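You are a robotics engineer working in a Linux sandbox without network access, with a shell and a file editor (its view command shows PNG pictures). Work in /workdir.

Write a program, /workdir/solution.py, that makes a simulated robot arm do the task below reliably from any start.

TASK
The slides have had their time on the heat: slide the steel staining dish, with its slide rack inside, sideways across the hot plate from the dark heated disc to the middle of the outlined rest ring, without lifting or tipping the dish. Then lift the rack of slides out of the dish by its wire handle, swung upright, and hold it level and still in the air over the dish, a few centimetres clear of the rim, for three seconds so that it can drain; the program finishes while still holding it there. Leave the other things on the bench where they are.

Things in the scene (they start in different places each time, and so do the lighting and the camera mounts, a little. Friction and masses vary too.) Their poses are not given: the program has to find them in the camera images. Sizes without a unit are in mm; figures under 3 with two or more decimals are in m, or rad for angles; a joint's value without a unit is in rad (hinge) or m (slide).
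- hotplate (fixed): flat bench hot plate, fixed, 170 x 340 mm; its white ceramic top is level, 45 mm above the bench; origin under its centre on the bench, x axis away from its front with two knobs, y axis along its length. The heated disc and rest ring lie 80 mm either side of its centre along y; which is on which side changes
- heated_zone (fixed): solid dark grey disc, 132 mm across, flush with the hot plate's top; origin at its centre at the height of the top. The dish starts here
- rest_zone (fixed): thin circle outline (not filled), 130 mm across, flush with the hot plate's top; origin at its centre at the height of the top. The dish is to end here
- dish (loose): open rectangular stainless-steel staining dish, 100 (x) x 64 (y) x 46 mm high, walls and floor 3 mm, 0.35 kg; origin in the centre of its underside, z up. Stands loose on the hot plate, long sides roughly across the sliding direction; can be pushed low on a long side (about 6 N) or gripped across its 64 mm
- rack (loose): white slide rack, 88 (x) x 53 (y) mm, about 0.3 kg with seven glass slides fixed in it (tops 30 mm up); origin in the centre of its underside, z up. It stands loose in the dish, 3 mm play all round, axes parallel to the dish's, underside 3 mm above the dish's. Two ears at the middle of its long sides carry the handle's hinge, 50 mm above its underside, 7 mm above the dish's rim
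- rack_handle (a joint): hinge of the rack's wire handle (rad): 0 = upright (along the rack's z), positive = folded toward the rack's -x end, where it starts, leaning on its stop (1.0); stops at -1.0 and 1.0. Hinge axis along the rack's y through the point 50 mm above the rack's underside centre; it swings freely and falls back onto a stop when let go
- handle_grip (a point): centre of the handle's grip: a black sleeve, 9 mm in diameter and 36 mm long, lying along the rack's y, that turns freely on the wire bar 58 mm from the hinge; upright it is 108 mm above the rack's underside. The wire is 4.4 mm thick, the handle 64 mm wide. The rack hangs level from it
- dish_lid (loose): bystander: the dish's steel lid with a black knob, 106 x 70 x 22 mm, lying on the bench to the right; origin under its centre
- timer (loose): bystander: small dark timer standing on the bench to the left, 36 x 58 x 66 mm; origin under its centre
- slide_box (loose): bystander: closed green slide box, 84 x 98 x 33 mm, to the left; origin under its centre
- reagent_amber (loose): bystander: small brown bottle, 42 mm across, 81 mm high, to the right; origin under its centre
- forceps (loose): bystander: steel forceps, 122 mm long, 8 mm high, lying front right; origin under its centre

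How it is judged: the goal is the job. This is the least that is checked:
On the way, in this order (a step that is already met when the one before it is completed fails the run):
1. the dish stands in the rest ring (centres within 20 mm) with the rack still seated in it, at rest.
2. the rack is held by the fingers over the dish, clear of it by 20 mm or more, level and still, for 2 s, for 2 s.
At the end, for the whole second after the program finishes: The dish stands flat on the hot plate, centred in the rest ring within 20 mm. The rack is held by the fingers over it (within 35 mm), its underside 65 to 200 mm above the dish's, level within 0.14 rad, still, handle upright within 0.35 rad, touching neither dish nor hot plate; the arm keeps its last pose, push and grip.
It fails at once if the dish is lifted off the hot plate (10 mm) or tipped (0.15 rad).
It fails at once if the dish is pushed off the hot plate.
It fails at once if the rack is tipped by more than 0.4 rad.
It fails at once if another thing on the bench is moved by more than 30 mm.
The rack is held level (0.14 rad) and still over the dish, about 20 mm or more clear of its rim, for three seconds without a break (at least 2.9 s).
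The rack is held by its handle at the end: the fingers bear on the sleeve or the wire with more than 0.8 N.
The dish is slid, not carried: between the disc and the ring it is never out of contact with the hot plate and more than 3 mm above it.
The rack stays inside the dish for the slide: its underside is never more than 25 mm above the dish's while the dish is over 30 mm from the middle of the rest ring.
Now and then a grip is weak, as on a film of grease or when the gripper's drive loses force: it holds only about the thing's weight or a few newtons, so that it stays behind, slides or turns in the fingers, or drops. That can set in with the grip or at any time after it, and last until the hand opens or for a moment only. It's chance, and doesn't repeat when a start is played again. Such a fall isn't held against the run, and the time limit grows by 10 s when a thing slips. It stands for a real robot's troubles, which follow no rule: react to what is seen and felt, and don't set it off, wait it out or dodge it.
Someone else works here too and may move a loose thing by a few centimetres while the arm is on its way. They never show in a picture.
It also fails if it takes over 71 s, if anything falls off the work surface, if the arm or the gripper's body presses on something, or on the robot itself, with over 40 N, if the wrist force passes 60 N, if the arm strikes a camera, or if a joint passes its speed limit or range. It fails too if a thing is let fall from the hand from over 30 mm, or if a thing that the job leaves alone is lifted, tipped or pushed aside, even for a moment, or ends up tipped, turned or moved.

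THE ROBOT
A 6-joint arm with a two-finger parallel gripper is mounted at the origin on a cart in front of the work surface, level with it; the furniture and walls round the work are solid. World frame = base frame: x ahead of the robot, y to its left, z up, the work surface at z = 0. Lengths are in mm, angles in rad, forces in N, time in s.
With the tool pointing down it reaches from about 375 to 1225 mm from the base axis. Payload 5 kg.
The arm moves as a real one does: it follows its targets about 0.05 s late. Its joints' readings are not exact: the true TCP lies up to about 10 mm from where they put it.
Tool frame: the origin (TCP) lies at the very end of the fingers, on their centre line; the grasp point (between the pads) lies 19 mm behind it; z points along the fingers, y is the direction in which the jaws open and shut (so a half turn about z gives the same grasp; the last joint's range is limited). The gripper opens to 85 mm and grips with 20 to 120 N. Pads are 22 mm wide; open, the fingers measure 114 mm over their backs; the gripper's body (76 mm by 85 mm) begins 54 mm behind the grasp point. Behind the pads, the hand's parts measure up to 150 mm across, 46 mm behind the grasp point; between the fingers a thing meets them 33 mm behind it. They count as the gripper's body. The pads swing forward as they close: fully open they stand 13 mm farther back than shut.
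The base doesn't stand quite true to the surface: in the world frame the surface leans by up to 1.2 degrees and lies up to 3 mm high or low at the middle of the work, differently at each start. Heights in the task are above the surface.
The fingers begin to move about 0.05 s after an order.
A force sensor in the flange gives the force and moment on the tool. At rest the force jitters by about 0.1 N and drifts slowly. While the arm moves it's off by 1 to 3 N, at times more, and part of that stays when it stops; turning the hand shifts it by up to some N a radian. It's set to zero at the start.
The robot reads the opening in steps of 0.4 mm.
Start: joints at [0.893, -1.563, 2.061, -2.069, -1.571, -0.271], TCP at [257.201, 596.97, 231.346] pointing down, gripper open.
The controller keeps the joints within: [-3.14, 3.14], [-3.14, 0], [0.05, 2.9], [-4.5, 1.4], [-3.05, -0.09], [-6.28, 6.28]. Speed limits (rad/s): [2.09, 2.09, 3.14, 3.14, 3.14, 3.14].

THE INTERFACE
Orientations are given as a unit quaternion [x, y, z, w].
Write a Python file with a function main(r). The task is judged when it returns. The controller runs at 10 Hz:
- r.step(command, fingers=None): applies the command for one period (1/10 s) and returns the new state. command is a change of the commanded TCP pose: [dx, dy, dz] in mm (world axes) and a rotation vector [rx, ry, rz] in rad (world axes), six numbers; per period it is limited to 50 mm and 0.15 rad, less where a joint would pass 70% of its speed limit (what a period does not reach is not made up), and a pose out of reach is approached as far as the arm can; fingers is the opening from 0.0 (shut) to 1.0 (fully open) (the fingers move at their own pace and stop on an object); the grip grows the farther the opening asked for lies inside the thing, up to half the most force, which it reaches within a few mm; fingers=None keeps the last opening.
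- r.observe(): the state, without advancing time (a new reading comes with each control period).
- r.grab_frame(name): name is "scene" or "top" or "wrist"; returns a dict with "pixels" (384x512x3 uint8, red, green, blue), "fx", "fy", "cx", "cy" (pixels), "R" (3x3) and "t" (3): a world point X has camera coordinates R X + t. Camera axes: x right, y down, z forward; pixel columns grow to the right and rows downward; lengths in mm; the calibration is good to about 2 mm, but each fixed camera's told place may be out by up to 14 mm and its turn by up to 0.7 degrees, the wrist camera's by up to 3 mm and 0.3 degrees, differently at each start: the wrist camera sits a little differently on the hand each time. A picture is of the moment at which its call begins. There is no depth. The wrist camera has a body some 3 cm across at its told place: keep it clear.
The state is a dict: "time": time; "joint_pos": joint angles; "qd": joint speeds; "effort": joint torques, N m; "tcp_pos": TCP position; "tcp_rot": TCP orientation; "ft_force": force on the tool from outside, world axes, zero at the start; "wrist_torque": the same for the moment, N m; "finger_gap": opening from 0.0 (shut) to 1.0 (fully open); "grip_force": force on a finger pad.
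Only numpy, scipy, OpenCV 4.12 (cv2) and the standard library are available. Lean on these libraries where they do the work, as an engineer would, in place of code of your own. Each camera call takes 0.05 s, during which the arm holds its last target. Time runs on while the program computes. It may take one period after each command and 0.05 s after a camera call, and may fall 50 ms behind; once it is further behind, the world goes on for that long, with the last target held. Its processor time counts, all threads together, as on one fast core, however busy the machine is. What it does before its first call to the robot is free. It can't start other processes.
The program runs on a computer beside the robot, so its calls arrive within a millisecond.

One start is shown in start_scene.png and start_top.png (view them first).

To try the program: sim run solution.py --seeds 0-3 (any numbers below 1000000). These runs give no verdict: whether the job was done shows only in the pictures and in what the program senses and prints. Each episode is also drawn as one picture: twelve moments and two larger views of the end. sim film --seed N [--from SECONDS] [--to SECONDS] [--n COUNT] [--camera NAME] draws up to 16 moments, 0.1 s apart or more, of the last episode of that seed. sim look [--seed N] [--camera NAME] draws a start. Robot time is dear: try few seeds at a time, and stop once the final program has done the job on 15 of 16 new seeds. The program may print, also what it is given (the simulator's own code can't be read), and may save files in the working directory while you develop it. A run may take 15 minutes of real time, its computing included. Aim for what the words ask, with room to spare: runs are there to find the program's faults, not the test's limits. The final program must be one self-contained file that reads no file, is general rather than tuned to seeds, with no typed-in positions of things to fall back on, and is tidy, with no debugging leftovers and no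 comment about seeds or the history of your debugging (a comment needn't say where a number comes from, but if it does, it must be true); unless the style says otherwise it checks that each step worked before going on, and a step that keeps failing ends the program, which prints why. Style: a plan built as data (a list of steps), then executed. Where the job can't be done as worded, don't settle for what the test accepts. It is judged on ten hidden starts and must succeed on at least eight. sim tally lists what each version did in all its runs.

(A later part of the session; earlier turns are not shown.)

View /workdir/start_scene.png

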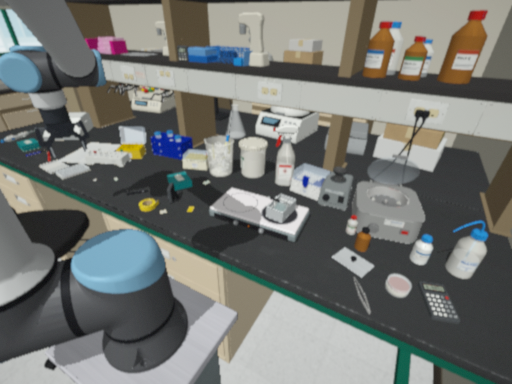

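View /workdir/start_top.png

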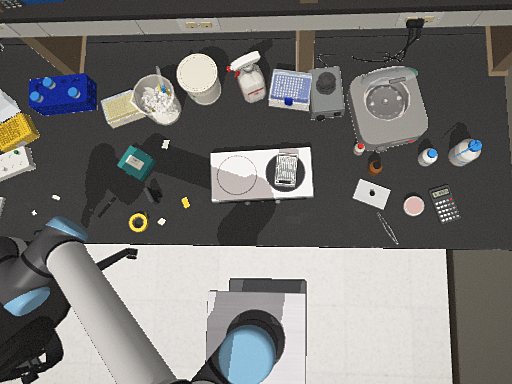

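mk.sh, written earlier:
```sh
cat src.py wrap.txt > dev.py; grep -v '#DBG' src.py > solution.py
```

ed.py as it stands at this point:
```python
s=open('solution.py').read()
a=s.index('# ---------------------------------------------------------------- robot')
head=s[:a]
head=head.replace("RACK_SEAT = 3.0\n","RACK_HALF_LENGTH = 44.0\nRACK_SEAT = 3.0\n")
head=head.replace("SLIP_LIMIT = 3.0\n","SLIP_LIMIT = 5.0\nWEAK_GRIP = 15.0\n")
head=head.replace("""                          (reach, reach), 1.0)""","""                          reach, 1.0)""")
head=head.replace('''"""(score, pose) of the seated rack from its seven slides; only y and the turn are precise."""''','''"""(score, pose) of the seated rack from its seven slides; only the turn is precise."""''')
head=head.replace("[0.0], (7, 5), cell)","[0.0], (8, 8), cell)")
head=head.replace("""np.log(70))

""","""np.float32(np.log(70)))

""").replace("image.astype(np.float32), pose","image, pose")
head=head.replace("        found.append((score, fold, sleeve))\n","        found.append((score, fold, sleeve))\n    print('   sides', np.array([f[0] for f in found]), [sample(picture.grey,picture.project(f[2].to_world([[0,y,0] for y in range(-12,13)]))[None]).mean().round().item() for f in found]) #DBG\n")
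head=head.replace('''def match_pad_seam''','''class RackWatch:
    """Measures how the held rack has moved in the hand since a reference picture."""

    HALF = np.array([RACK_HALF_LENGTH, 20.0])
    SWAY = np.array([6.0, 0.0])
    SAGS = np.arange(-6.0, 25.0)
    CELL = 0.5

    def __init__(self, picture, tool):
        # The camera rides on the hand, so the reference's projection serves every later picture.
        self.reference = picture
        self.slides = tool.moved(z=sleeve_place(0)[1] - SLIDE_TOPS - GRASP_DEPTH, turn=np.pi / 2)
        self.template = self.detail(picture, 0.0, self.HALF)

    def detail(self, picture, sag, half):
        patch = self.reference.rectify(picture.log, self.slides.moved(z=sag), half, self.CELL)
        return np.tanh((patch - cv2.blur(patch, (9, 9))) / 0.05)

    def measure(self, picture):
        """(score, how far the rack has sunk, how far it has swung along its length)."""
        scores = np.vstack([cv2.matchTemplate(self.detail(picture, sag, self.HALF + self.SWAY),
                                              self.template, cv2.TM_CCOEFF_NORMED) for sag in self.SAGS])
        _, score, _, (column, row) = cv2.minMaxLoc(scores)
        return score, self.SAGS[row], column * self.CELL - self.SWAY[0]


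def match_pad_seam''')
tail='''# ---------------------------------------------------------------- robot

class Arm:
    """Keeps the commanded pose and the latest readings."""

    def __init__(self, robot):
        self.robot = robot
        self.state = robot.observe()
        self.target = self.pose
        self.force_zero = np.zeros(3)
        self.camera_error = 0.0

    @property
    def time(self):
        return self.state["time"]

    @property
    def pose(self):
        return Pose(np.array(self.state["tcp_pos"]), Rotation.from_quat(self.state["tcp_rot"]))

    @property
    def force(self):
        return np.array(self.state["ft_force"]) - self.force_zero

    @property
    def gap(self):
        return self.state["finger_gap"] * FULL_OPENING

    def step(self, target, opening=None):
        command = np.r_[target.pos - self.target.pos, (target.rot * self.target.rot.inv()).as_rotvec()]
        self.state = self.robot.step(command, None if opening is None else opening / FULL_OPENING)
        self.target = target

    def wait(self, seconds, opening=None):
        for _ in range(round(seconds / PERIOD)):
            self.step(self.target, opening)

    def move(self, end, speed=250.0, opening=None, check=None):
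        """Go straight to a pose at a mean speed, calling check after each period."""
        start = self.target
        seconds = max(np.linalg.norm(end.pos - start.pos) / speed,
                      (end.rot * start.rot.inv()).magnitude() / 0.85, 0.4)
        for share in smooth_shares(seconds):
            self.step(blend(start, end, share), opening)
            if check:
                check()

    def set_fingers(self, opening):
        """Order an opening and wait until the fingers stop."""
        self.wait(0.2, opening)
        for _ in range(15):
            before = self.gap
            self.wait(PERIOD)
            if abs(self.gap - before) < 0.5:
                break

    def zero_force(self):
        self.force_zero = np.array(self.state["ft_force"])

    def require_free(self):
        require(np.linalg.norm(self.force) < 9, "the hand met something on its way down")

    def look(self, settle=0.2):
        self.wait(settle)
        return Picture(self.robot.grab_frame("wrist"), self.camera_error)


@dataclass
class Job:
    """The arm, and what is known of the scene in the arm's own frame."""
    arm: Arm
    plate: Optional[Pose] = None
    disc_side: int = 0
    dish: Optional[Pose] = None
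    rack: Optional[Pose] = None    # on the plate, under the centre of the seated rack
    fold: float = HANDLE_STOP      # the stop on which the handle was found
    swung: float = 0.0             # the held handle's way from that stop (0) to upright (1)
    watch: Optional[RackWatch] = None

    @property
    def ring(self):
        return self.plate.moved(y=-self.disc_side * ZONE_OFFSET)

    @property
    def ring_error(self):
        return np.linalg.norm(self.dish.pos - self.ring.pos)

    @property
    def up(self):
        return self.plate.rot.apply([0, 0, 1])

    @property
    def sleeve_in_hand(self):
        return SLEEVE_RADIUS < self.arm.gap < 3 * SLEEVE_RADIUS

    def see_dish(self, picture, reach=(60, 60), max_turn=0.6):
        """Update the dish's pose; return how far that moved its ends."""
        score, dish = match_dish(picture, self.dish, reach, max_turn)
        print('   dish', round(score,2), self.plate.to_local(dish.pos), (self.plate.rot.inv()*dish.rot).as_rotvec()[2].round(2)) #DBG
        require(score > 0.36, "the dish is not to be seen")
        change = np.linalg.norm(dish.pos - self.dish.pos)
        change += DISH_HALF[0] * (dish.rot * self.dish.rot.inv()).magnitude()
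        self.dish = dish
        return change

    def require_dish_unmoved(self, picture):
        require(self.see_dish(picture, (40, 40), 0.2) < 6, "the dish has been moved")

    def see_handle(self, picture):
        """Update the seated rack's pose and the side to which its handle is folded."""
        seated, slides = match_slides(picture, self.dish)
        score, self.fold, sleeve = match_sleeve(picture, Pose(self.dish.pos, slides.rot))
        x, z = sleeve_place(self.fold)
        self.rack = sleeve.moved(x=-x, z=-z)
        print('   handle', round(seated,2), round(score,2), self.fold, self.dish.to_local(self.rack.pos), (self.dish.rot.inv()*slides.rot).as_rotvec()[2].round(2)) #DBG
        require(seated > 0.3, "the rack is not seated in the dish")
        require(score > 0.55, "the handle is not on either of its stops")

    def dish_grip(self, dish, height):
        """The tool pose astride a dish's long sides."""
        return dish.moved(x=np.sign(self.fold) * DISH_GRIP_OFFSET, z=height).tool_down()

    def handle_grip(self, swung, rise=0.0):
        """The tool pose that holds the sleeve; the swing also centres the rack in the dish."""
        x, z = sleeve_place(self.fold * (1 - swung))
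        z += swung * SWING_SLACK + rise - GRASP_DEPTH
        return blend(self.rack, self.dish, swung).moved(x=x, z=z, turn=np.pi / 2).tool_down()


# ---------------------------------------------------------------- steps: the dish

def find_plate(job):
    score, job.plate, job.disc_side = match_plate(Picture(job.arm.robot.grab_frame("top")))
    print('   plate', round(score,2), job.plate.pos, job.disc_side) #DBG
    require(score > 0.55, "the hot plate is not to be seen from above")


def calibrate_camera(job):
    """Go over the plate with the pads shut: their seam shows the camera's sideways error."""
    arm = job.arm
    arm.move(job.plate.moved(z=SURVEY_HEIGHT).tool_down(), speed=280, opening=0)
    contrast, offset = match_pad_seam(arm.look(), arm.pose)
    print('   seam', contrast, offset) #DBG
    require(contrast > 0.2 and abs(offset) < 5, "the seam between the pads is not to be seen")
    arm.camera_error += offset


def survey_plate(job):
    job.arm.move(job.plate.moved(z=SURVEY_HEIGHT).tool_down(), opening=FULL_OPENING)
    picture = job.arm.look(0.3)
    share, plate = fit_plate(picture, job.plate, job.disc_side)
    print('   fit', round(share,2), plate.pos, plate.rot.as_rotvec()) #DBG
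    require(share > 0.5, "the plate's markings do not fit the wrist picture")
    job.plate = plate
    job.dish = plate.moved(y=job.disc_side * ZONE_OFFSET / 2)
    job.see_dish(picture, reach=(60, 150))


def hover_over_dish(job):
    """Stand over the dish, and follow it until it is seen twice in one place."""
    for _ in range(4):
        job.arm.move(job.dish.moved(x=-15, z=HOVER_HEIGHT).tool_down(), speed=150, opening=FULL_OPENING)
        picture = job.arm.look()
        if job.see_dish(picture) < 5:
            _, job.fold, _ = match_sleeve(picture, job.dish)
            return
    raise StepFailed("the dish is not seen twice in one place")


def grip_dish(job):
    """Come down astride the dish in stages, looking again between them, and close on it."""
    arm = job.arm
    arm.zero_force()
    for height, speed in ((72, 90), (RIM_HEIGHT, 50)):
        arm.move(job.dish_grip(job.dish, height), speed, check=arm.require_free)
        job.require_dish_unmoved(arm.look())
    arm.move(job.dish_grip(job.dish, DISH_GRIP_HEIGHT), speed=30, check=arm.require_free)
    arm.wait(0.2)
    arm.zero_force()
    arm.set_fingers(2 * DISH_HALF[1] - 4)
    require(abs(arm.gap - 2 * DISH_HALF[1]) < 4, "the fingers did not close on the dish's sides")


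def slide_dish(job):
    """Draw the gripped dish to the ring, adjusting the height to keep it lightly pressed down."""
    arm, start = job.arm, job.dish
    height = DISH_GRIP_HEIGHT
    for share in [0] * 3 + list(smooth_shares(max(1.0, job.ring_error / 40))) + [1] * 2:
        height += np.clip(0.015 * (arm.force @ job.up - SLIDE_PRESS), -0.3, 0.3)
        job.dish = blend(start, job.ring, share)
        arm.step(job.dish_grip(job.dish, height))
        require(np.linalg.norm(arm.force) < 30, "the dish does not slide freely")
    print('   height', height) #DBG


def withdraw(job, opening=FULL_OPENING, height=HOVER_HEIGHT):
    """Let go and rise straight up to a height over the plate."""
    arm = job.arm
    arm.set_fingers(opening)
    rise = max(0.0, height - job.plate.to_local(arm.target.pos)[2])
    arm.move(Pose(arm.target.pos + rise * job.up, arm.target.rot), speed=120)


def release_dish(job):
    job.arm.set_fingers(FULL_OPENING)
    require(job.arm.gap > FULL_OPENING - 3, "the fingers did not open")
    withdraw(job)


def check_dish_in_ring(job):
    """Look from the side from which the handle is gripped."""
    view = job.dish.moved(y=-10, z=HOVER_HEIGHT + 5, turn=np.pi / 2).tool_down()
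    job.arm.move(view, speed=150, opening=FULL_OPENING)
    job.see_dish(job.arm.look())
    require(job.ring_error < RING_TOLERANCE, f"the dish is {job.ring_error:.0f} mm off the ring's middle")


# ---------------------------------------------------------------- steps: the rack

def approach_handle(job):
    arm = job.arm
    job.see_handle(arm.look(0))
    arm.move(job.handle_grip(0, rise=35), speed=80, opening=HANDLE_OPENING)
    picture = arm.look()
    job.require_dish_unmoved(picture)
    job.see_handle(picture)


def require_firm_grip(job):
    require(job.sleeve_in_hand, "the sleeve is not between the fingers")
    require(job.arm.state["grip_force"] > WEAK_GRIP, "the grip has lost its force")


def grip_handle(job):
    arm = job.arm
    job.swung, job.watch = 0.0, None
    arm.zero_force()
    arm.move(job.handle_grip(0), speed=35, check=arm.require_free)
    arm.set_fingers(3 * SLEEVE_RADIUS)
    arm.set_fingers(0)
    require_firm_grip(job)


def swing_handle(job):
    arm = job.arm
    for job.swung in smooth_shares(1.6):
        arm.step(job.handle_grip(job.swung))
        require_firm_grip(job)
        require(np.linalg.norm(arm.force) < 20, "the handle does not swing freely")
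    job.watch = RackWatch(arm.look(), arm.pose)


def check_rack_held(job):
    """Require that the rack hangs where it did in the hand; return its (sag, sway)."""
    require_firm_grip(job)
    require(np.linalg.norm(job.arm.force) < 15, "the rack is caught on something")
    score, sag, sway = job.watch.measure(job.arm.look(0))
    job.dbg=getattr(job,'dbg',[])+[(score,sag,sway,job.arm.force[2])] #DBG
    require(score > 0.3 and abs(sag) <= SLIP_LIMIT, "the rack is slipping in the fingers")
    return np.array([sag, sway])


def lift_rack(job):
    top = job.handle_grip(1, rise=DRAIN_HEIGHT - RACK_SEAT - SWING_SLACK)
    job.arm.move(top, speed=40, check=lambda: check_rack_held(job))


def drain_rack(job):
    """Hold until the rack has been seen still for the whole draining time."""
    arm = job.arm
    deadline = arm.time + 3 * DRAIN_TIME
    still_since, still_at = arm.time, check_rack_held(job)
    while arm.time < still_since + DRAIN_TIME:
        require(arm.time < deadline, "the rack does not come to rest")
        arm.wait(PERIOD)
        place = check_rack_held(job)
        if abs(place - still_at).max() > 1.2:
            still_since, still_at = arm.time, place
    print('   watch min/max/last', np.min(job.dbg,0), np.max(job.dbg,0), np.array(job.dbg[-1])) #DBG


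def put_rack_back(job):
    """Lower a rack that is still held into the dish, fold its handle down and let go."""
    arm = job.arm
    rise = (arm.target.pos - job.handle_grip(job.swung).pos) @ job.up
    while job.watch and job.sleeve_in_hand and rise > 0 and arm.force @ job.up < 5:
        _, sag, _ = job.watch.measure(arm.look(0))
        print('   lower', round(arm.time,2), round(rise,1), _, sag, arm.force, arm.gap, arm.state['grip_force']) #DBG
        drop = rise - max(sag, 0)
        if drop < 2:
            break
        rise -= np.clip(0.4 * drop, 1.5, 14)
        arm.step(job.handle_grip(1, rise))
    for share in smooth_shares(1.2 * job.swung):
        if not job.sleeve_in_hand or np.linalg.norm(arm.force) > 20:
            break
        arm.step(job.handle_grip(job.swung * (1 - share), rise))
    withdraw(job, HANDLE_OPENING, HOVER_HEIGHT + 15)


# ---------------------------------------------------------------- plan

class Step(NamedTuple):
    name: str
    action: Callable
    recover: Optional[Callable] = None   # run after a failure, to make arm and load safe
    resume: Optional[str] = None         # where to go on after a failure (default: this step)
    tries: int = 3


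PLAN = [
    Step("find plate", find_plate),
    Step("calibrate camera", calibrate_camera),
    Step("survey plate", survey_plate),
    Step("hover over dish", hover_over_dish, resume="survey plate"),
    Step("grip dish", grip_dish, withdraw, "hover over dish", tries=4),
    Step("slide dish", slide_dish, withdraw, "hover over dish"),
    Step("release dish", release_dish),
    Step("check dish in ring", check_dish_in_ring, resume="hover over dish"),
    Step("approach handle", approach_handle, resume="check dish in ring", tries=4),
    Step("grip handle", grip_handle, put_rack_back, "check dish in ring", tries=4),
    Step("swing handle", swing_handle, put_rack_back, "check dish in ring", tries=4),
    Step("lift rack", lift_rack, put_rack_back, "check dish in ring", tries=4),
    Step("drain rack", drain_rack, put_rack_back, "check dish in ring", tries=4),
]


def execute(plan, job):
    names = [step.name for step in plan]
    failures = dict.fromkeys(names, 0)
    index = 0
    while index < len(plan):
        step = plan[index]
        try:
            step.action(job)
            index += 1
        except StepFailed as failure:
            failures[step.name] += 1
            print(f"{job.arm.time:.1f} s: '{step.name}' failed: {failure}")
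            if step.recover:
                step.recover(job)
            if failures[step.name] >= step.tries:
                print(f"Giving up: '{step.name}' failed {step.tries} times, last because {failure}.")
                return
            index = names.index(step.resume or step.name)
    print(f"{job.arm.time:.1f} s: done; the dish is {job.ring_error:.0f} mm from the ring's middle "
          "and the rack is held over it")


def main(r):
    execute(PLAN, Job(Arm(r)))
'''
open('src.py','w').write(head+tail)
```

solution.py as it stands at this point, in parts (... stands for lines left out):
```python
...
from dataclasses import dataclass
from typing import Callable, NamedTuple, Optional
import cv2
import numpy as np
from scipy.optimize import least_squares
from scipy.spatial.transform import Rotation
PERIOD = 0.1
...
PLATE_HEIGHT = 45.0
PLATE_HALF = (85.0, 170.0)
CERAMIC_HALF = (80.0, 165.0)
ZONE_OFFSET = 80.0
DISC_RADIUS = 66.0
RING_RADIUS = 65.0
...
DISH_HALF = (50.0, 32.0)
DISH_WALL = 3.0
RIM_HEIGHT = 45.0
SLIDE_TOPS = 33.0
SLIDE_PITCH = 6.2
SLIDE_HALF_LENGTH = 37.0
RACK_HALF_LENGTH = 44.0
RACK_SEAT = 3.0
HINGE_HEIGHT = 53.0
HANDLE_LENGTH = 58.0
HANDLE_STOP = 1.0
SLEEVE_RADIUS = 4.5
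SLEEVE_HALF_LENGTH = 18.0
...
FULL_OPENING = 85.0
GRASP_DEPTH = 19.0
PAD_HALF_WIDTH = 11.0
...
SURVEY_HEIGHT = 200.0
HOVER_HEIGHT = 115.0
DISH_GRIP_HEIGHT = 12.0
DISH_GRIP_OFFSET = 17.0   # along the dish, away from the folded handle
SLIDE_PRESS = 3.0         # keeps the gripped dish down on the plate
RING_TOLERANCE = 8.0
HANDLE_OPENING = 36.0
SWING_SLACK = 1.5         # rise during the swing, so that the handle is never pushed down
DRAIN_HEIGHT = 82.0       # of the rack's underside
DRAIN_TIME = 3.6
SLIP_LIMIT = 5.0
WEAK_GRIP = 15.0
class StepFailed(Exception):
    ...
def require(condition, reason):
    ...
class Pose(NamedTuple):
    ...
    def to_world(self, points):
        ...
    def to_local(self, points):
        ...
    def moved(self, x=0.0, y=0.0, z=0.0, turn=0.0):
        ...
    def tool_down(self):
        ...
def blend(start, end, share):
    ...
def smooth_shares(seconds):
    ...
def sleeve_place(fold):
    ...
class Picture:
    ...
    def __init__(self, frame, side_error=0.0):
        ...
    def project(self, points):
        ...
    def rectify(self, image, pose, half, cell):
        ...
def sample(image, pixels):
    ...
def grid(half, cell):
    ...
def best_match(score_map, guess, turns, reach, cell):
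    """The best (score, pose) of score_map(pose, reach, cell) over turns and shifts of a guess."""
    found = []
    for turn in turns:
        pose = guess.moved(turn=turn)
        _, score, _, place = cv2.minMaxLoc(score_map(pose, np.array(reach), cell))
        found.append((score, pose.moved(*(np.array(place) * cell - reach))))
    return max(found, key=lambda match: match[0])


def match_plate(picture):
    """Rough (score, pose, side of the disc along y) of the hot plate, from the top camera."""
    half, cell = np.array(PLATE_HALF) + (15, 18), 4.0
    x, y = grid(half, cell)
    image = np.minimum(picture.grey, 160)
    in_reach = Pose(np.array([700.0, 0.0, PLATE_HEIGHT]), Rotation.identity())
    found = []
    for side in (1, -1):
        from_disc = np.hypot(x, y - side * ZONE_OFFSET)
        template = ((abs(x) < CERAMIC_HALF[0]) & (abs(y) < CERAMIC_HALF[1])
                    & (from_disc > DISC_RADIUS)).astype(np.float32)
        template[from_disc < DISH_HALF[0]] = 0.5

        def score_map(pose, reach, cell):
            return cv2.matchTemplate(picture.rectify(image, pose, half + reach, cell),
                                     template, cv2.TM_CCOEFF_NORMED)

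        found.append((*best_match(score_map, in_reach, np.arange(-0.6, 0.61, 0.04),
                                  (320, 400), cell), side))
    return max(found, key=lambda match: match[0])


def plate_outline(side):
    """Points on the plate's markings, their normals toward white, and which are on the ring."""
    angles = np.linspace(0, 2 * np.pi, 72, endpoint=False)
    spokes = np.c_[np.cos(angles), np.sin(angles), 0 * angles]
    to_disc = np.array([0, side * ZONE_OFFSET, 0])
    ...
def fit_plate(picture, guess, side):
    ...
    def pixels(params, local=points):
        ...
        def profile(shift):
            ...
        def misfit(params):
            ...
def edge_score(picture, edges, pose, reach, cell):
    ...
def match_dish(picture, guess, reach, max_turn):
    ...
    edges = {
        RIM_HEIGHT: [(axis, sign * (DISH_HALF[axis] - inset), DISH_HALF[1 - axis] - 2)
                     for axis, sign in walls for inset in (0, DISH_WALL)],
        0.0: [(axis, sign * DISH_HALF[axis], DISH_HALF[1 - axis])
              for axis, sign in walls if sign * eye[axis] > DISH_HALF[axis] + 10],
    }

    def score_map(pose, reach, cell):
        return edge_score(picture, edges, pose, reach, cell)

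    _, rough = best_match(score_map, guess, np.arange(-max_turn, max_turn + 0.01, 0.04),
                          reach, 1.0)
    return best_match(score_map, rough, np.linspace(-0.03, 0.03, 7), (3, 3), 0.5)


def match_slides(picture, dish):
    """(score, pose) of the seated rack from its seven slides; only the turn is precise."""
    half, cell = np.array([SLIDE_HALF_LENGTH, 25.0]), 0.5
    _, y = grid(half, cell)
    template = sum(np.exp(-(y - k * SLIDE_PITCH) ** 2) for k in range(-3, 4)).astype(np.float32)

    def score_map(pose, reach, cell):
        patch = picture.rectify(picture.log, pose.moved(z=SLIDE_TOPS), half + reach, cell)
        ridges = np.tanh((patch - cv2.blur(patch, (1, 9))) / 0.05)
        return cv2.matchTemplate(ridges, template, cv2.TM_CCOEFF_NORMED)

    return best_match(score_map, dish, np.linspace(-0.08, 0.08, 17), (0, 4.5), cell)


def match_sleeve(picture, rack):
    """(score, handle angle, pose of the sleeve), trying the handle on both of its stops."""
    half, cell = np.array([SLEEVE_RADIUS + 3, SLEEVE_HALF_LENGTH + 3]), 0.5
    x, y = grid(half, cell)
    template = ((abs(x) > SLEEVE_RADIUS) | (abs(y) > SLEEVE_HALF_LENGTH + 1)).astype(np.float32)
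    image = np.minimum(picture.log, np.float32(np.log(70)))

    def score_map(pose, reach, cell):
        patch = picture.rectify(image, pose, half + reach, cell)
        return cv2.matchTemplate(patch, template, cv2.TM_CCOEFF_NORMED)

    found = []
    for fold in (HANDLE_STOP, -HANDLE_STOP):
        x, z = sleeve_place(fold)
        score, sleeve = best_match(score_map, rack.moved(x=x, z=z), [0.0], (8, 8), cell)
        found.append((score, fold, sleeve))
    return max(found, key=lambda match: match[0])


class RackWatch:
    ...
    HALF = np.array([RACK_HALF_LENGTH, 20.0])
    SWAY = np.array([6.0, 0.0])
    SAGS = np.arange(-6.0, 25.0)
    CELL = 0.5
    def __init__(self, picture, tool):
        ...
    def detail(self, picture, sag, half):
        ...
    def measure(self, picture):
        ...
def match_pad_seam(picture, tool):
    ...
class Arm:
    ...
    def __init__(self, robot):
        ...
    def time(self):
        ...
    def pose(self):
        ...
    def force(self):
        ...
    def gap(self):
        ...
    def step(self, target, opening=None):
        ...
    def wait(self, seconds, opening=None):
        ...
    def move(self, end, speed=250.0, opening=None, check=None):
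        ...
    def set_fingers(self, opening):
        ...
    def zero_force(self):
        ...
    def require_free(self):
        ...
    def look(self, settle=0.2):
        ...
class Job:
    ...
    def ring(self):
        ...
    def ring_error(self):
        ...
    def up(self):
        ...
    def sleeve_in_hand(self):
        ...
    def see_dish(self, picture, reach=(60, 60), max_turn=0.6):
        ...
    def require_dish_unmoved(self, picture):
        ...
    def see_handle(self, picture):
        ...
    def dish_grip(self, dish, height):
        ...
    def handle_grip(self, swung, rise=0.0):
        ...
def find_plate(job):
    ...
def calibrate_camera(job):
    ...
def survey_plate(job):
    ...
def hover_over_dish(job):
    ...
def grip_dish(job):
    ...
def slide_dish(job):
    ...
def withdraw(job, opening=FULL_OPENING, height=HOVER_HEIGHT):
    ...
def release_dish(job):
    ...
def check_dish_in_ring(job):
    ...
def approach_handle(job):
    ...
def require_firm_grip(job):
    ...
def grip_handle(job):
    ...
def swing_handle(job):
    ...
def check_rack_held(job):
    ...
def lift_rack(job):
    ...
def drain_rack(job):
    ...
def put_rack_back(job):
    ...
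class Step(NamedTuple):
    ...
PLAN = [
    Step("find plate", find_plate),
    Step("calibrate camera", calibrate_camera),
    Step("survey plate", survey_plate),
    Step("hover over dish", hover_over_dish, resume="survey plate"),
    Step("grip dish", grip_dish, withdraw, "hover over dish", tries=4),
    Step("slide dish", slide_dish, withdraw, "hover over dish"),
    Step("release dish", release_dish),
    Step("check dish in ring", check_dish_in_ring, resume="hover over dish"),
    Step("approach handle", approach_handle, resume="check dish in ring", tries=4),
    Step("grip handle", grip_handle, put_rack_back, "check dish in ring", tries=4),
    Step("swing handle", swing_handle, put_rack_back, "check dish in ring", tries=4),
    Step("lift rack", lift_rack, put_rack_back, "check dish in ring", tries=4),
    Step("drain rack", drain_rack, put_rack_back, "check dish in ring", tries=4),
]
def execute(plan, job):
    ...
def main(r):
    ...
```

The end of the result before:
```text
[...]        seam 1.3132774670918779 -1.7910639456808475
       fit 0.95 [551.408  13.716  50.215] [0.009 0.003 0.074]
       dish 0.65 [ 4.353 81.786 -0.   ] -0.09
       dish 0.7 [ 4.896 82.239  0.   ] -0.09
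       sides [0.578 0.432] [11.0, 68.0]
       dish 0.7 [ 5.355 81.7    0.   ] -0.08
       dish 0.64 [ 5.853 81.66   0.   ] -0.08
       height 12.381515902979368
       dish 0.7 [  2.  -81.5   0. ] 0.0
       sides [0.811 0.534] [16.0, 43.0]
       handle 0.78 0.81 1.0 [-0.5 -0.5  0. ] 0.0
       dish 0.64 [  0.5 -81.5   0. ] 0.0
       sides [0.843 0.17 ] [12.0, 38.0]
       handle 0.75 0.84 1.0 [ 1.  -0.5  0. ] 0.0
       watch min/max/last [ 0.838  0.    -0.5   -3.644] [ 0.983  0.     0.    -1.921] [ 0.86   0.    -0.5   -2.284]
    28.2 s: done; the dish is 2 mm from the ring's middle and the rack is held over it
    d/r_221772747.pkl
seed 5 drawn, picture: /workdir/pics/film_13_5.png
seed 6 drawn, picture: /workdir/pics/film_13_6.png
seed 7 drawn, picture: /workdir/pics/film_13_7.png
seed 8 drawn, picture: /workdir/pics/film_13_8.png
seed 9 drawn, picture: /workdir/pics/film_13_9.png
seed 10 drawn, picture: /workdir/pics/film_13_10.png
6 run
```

```bash
cd /workdir; cat > ed.py <<'E'
s=open('src.py').read()
a=s.index("    image = np.minimum(picture.log, np.float32");b=s.index("    found = []\n    for fold in")
s=s[:a]+'''
    def score_map(pose, reach, cell):
        # Anything clearly lighter than the sleeve itself counts alike, whatever it is.
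        inside = picture.rectify(picture.log, pose, (SLEEVE_RADIUS, SLEEVE_HALF_LENGTH), cell)
        lighter = np.float32(np.percentile(inside, 30) + 0.6)
        patch = np.minimum(picture.rectify(picture.log, pose, half + reach, cell), lighter)
        return cv2.matchTemplate(patch, template, cv2.TM_CCOEFF_NORMED)

'''+s[b:]
open('src.py','w').write(s)
E
python3 ed.py; sh mk.sh; cat > t3.py <<'E'
from src import *
import glob,pickle
np.set_printoptions(precision=2,suppress=True,linewidth=150)
for p in sorted(glob.glob('d/r_*'))+sorted(glob.glob('d/p_*')):
    D=pickle.load(open(p,'rb'));F=D[1] if 'r_' in p else D
    sc,pl,side=match_plate(Picture(F[0][2]));k=2 if 'r_' in p else 1
    sh,pl=fit_plate(Picture(F[k][2]),pl,side);print(p)
    for n,s,f in F[k+1:k+2]+[x for x in F if 14<x[1]['time']<18.6 and x[1]['tcp_pos'][2]>145][:3]:
        pic=Picture(f);sc,d=match_dish(pic,pl.moved(y=80*side*(1 if s['time']<10 else -1)),(60,60),.6)
        _,fo,sl=match_sleeve(pic,d)
E
python3 t3.py
```

```text
d/r_221467961.pkl
   sides [0.66 0.06] [12.0, 103.0]
   sides [0.79 0.53] [23.0, 41.0]
   sides [0.79 0.54] [24.0, 41.0]
   sides [0.72 0.12] [19.0, 40.0]
d/r_221477930.pkl
   sides [0.83 0.5 ] [27.0, 66.0]
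   sides [0.79 0.52] [30.0, 54.0]
   sides [0.79 0.52] [30.0, 54.0]
   sides [0.84 0.23] [32.0, 50.0]
d/r_221721533.pkl
   sides [0.64 0.57] [8.0, 61.0]
   sides [0.7  0.54] [22.0, 60.0]
   sides [0.69 0.54] [22.0, 60.0]
   sides [0.73 0.16] [13.0, 49.0]
d/r_221724274.pkl
   sides [0.77 0.23] [12.0, 49.0]
   sides [0.77 0.54] [13.0, 42.0]
   sides [0.77 0.54] [13.0, 42.0]
   sides [0.79 0.2 ] [15.0, 48.0]
d/r_221729068.pkl
   sides [0.39 0.35] [8.0, 49.0]
   sides [0.8  0.54] [11.0, 44.0]
   sides [0.79 0.54] [10.0, 44.0]
   sides [0.78 0.15] [8.0, 44.0]
d/r_221740626.pkl
   sides [0.47 0.37] [18.0, 74.0]
   sides [0.75 0.53] [11.0, 48.0]
   sides [0.74 0.53] [12.0, 49.0]
   sides [0.77 0.14] [12.0, 48.0]
d/r_221772747.pkl
   sides [0.63 0.59] [12.0, 23.0]
   sides [0.71 0.53] [16.0, 43.0]
   sides [0.71 0.53] [16.0, 43.0]
   sides [0.75 0.17] [12.0, 38.0]
d/r_221792200.pkl
   sides [0.55 0.44] [27.0, 103.0]
   sides [0.83 0.45] [42.0, 61.0]
   sides [0.83 0.45] [42.0, 61.0]
   sides [0.84 0.25] [49.0, 36.0]
d/p_92211523.pkl
   sides [0.68 0.21] [10.0, 96.0]
d/p_92211524.pkl
   sides [0.61 0.24] [19.0, 102.0]
d/p_92211527.pkl
   sides [0.64 0.22] [15.0, 82.0]
d/p_92211533.pkl
   sides [0.77 0.43] [26.0, 98.0]
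```

```bash
cd /workdir; cat > ed.py <<'E'
s=open('src.py').read()
a=s.index("\n    def score_map(pose, reach, cell):\n        # Anything");b=s.index("class RackWatch")
s=s[:a]+'''    image = np.minimum(picture.log, np.float32(np.log(80)))

    def score_map(pose, reach, cell):
        return cv2.matchTemplate(picture.rectify(image, pose, half + reach, cell),
                                 template, cv2.TM_CCOEFF_NORMED)

    found = []
    for fold in (HANDLE_STOP, -HANDLE_STOP):
        x, z = sleeve_place(fold)
        score, sleeve = best_match(score_map, rack.moved(x=x, z=z), [0.0], (reach, reach), cell)
        # Against the dark bench the sleeve's outline is faint, so its blackness counts as well.
        shade = picture.rectify(picture.log, sleeve, (SLEEVE_RADIUS - 1, SLEEVE_HALF_LENGTH), cell).mean()
        found.append((score - 0.3 * shade, (score, fold, sleeve)))
    print('   sides', np.array([found[0][1][0], found[1][1][0], found[0][0]-found[1][0]])) #DBG
    return max(found, key=lambda match: match[0])[1]


'''+s[b:]
s=s.replace("def match_sleeve(picture, rack):","def match_sleeve(picture, rack, reach):").replace("match_sleeve(picture, job.dish)","match_sleeve(picture, job.dish, reach=4)").replace("slides.rot))\n        x, z","slides.rot), reach=8)\n        x, z")
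open('src.py','w').write(s)
E
python3 ed.py; sh mk.sh; sed -i "s/match_sleeve(pic,d)/match_sleeve(pic,d,4 if s['time']<10 else 8)/" t3.py; python3 t3.py | paste - - - - - 
cat > inj.txt <<'E'

_m2=main
def main(r):
    # test only: loosen the fingers at a chosen height of the first lift to exercise the recovery
    class J:
        armed=True;on=False;z0=None;n=0;last=1
        def observe(s): return r.observe()
        def grab_frame(s,n): return r.grab_frame(n)
        def step(s,c,f=None):
            st=r.observe()
            if f is not None: s.last=f
            if s.z0 is None and st['time']>15 and st['grip_force']>30 and st['finger_gap']<.15: s.z0=st['tcp_pos'][2]
            if s.armed and s.z0 and st['tcp_pos'][2]>s.z0+DZ: s.armed=False;s.on=True;print('INJECT',st['time'])
            if s.on:
                s.n+=1
                if s.last>.3 or s.n>DUR: s.on=False;f=s.last
                else: f=OPEN/85
            st=dict(r.step(c,f))
            if s.on and FAKE: st['grip_force']=58.
            return st
    _m2(J())
E
(cat dev.py inj.txt; echo "DZ=104;OPEN=10.5;DUR=5;FAKE=True") > inj1.py
(cat dev.py inj.txt; echo "DZ=27;OPEN=9.6;DUR=12;FAKE=True") > inj2.py
(cat dev.py inj.txt; echo "DZ=104;OPEN=8.3;DUR=99;FAKE=False") > inj3.py
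sim run inj1.py --seeds 11; sim run inj2.py --seeds 12;  sim run inj3.py --seeds 13
```

```text
d/r_221467961.pkl	   sides [ 0.5  -0.07  0.99]	   sides [0.85 0.53 0.46]	   sides [0.85 0.53 0.46]	   sides [0.87 0.12 0.94]
d/r_221477930.pkl	   sides [0.81 0.12 1.06]	   sides [0.84 0.46 0.51]	   sides [0.84 0.45 0.52]	   sides [0.86 0.23 0.74]
d/r_221721533.pkl	   sides [0.42 0.1  0.85]	   sides [0.81 0.53 0.53]	   sides [0.81 0.53 0.53]	   sides [0.85 0.16 0.96]
d/r_221724274.pkl	   sides [0.69 0.1  1.16]	   sides [0.85 0.54 0.56]	   sides [0.85 0.54 0.57]	   sides [0.86 0.2  0.92]
d/r_221729068.pkl	   sides [0.33 0.11 0.78]	   sides [0.9  0.53 0.66]	   sides [0.89 0.53 0.67]	   sides [0.88 0.15 1.05]
d/r_221740626.pkl	   sides [0.44 0.11 0.83]	   sides [0.84 0.55 0.59]	   sides [0.85 0.55 0.59]	   sides [0.87 0.14 1.02]
d/r_221772747.pkl	   sides [0.52 0.08 0.99]	   sides [0.83 0.52 0.52]	   sides [0.82 0.53 0.51]	   sides [0.86 0.17 0.92]
d/r_221792200.pkl	   sides [0.5  0.   0.95]	   sides [0.83 0.17 0.75]	   sides [0.83 0.17 0.74]	   sides [0.83 0.25 0.49]
d/p_92211523.pkl	   sides [0.58 0.09 1.03]	d/p_92211524.pkl	   sides [0.54 0.08 0.92]	d/p_92211527.pkl
   sides [0.57 0.11 0.9 ]	d/p_92211533.pkl	   sides [0.72 0.16 0.95]		
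seed 11: ran (30.59 s, 1.09 s of it while the program computed)
  peaks (forces smoothed over 0.04 s; joint_speed as a share of its limit): {'wrist_N': 11.18, 'joint_speed': 0.46}
  printed:
       plate 0.85 [524.168 -45.376  45.   ] -1
       seam 1.3964234352111817 0.6615377438760317
       fit 0.95 [547.75  -47.751  48.207] [-0.012 -0.021  0.128]
       dish 0.66 [  5.76  -73.354  -0.   ] -0.17
       dish 0.71 [  4.281 -73.1    -0.   ] -0.17
       sides [0.592 0.152 0.913]
       dish 0.67 [  6.337 -72.945  -0.   ] -0.17
       dish 0.67 [  6.252 -73.438  -0.   ] -0.17
       height 12.970776963346871
       dish 0.74 [ 3.  77.5 -0. ] 0.0
       sides [0.843 0.549 0.431]
       handle 0.7 0.84 1.0 [-0.5 -1.   0. ] 0.0
       dish 0.69 [ 2.495 77.015 -0.   ] -0.01
       sides [0.835 0.137 0.877]
       handle 0.71 0.83 1.0 [ 0.01 -1.   -0.  ] 0.01
    INJECT 24.3167
    24.6 s: 'lift rack' failed: the rack is slipping in the fingers
       lower 24.57 77.5 -6.0 21.0 [-1.799  0.166  0.132] 10.395081967213114 58.0
       lower 24.77 63.5 4.0 -6.0 [-2.061 -0.512  2.382] 10.395081967213114 58.0
       lower 24.92 49.5 -3.0 7.0 [-1.009 -0.626  1.058] 10.395081967213114 58.0
       lower 25.07 35.5 -5.0 16.0 [-1.206  0.248  0.399] 10.395081967213114 58.0
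       dish 0.68 [-2.563 78.864 -0.   ] 0.01
       sides [ 0.155  0.24  -0.073]
       handle 0.68 0.24 -1.0 [ 8.08 -7.92 -0.  ] 0.01
    26.7 s: 'approach handle' failed: the handle is not on either of its stops
       dish 0.71 [-2.563 78.864 -0.   ] 0.01
       sides [ 0.069  0.496 -0.749]
       handle 0.67 0.5 -1.0 [ 8.065 -6.42   0.   ] 0.01
    27.5 s: 'approach handle' failed: the handle is not on either of its stops
       dish 0.7 [-2.563 78.864 -0.   ] 0.01
       sides [ 0.064  0.508 -0.78 ]
       handle 0.68 0.51 -1.0 [ 8.065 -6.42   0.   ] 0.01
    28.3 s: 'approach handle' failed: the handle is not on either of its stops
       dish 0.71 [-2.563 78.864 -0.   ] 0.01
       sides [ 0.062  0.507 -0.768]
       handle 0.67 0.51 -1.0 [ 8.08 -7.92  0.  ] 0.01
    29.1 s: 'approach handle' failed: the handle is not on either of its stops
    Giving up: 'approach handle' failed 4 times, last because the handle is not on either of its stops.
    d/r_221926045.pkl
seed 11 drawn, picture: /workdir/pics/film_14_11.png
1 run
seed 12: ran (37.53 s, 1.03 s of it while the program computed)
  peaks (forces smoothed over 0.04 s; joint_speed as a share of its limit): {'wrist_N': 21.23, 'joint_speed': 0.41}
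  printed:
       plate 0.84 [536.444  91.223  45.   ] -1
       seam 1.3177360057830807 0.7435970374764745
       fit 0.94 [541.577  83.094  53.773] [-0.003 -0.026 -0.156]
       dish 0.6 [ -6.505 -80.505   0.   ] -0.01
       dish 0.67 [ -6.515 -81.505   0.   ] -0.01
       sides [0.435 0.126 0.853]
       dish 0.64 [ -5.525 -82.515  -0.   ] -0.01
       dish 0.65 [ -5.03 -83.02  -0.  ] -0.01
       height 11.536091564071056
       dish 0.69 [-0.5 81.5 -0. ] 0.0
       sides [0.849 0.537 0.583]
       handle 0.76 0.85 1.0 [-0.5 -1.  -0. ] 0.0
       dish 0.67 [-2. 82. -0.] 0.0
       sides [0.863 0.213 0.924]
       handle 0.71 0.86 1.0 [ 1.  -1.5 -0. ] 0.0
    INJECT 20.7167
    21.9 s: 'lift rack' failed: the rack is slipping in the fingers
       lower 21.92 7.4 0.0 7.0 [ 0.482  0.862 -0.644] 9.652576112412179 58.0
       dish 0.7 [-0.5 81.5 -0. ] 0.0
       sides [0.854 0.537 0.585]
       handle 0.77 0.85 1.0 [-0. -1. -0.] 0.0
       dish 0.67 [-2. 82. -0.] 0.0
       sides [0.852 0.286 0.837]
       handle 0.7 0.85 1.0 [ 1.5 -1.5 -0. ] 0.0
       watch min/max/last [ 0.804  0.    -0.5   -4.686] [ 0.975  6.     0.    -0.325] [ 0.809  0.    -0.5   -3.923]
    36.1 s: done; the dish is 3 mm from the ring's middle and the rack is held over it
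    d/r_221988148.pkl
seed 12 drawn, picture: /workdir/pics/film_15_12.png
1 run
seed 13: ran (41.56 s, 1.06 s of it while the program computed)
  peaks (forces smoothed over 0.04 s; joint_speed as a share of its limit): {'wrist_N': 10.16, 'joint_speed': 0.41}
  printed:
       plate 0.82 [588.046  73.934  45.   ] -1
       seam 1.0935746987660728 2.095746317603066
       fit 0.94 [579.186  64.643  51.789] [ 0.004 -0.004 -0.113]
       dish 0.62 [ -2. -75.  -0.] 0.01
       dish 0.64 [ -1.995 -75.5    -0.   ] 0.01
       sides [0.326 0.    0.82 ]
       dish 0.61 [ -1.995 -75.5    -0.   ] 0.0
       dish 0.61 [ -1.495 -75.5    -0.   ] 0.0
       height 12.31981951157407
       dish 0.59 [ 0.5   80.005 -0.   ] 0.01
       sides [0.887 0.438 0.617]
       handle 0.79 0.89 1.0 [-0.5 -1.   0. ] 0.0
       dish 0.6 [ 1.   80.01 -0.  ] 0.01
       sides [0.845 0.191 0.656]
       handle 0.72 0.84 1.0 [-1. -1. -0.] 0.0
    INJECT 24.3083
    24.4 s: 'lift rack' failed: the grip has lost its force
       lower 24.41 77.5 -0.5 0.0 [-0.809 -0.396 -4.37 ] 8.167564402810303 12.955793738365173
       lower 24.56 63.5 -1.0 0.0 [-0.287 -0.403 -2.645] 8.167564402810303 11.860090792179108
       lower 24.71 49.5 -0.5 0.0 [-0.672 -0.772 -3.049] 8.167564402810303 11.862373352050781
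       lower 24.86 35.5 -1.0 0.0 [-0.752 -0.188 -1.767] 8.167564402810303 11.86196431517601
       lower 25.01 21.5 -1.0 0.0 [-0.589  0.738 -2.45 ] 8.167564402810303 11.861773878335953
       lower 25.16 12.9 -0.5 0.0 [-0.793 -0.166 -2.143] 8.167564402810303 11.858064830303192
       lower 25.31 7.7 -0.5 0.0 [-0.125 -0.09  -2.867] 8.167564402810303 11.854598075151443
       lower 25.46 4.6 -0.5 0.0 [ 0.138 -0.338 -3.382] 8.167564402810303 11.853873878717422
       lower 25.61 2.8 -0.5 0.0 [-0.171 -0.601 -3.576] 8.167564402810303 11.855912804603577
       lower 25.76 1.3 -0.5 0.0 [-0.333 -0.402 -2.799] 8.167564402810303 11.85490295290947
       dish 0.58 [-2.   79.98 -0.  ] 0.01
       sides [0.887 0.419 0.642]
       handle 0.77 0.89 1.0 [ 1.5 -1.   0. ] 0.0
       dish 0.6 [-2.5   79.975  0.   ] 0.01
       sides [0.843 0.191 0.654]
       handle 0.72 0.84 1.0 [ 1.5 -1.  -0. ] 0.0
       watch min/max/last [ 0.798  0.    -0.5   -5.675] [ 0.971  0.     0.    -2.654] [ 0.819  0.     0.    -3.968]
    40.1 s: done; the dish is 3 mm from the ring's middle and the rack is held over it
    d/r_222076182.pkl
seed 13 drawn, picture: /workdir/pics/film_16_13.png
1 run
```

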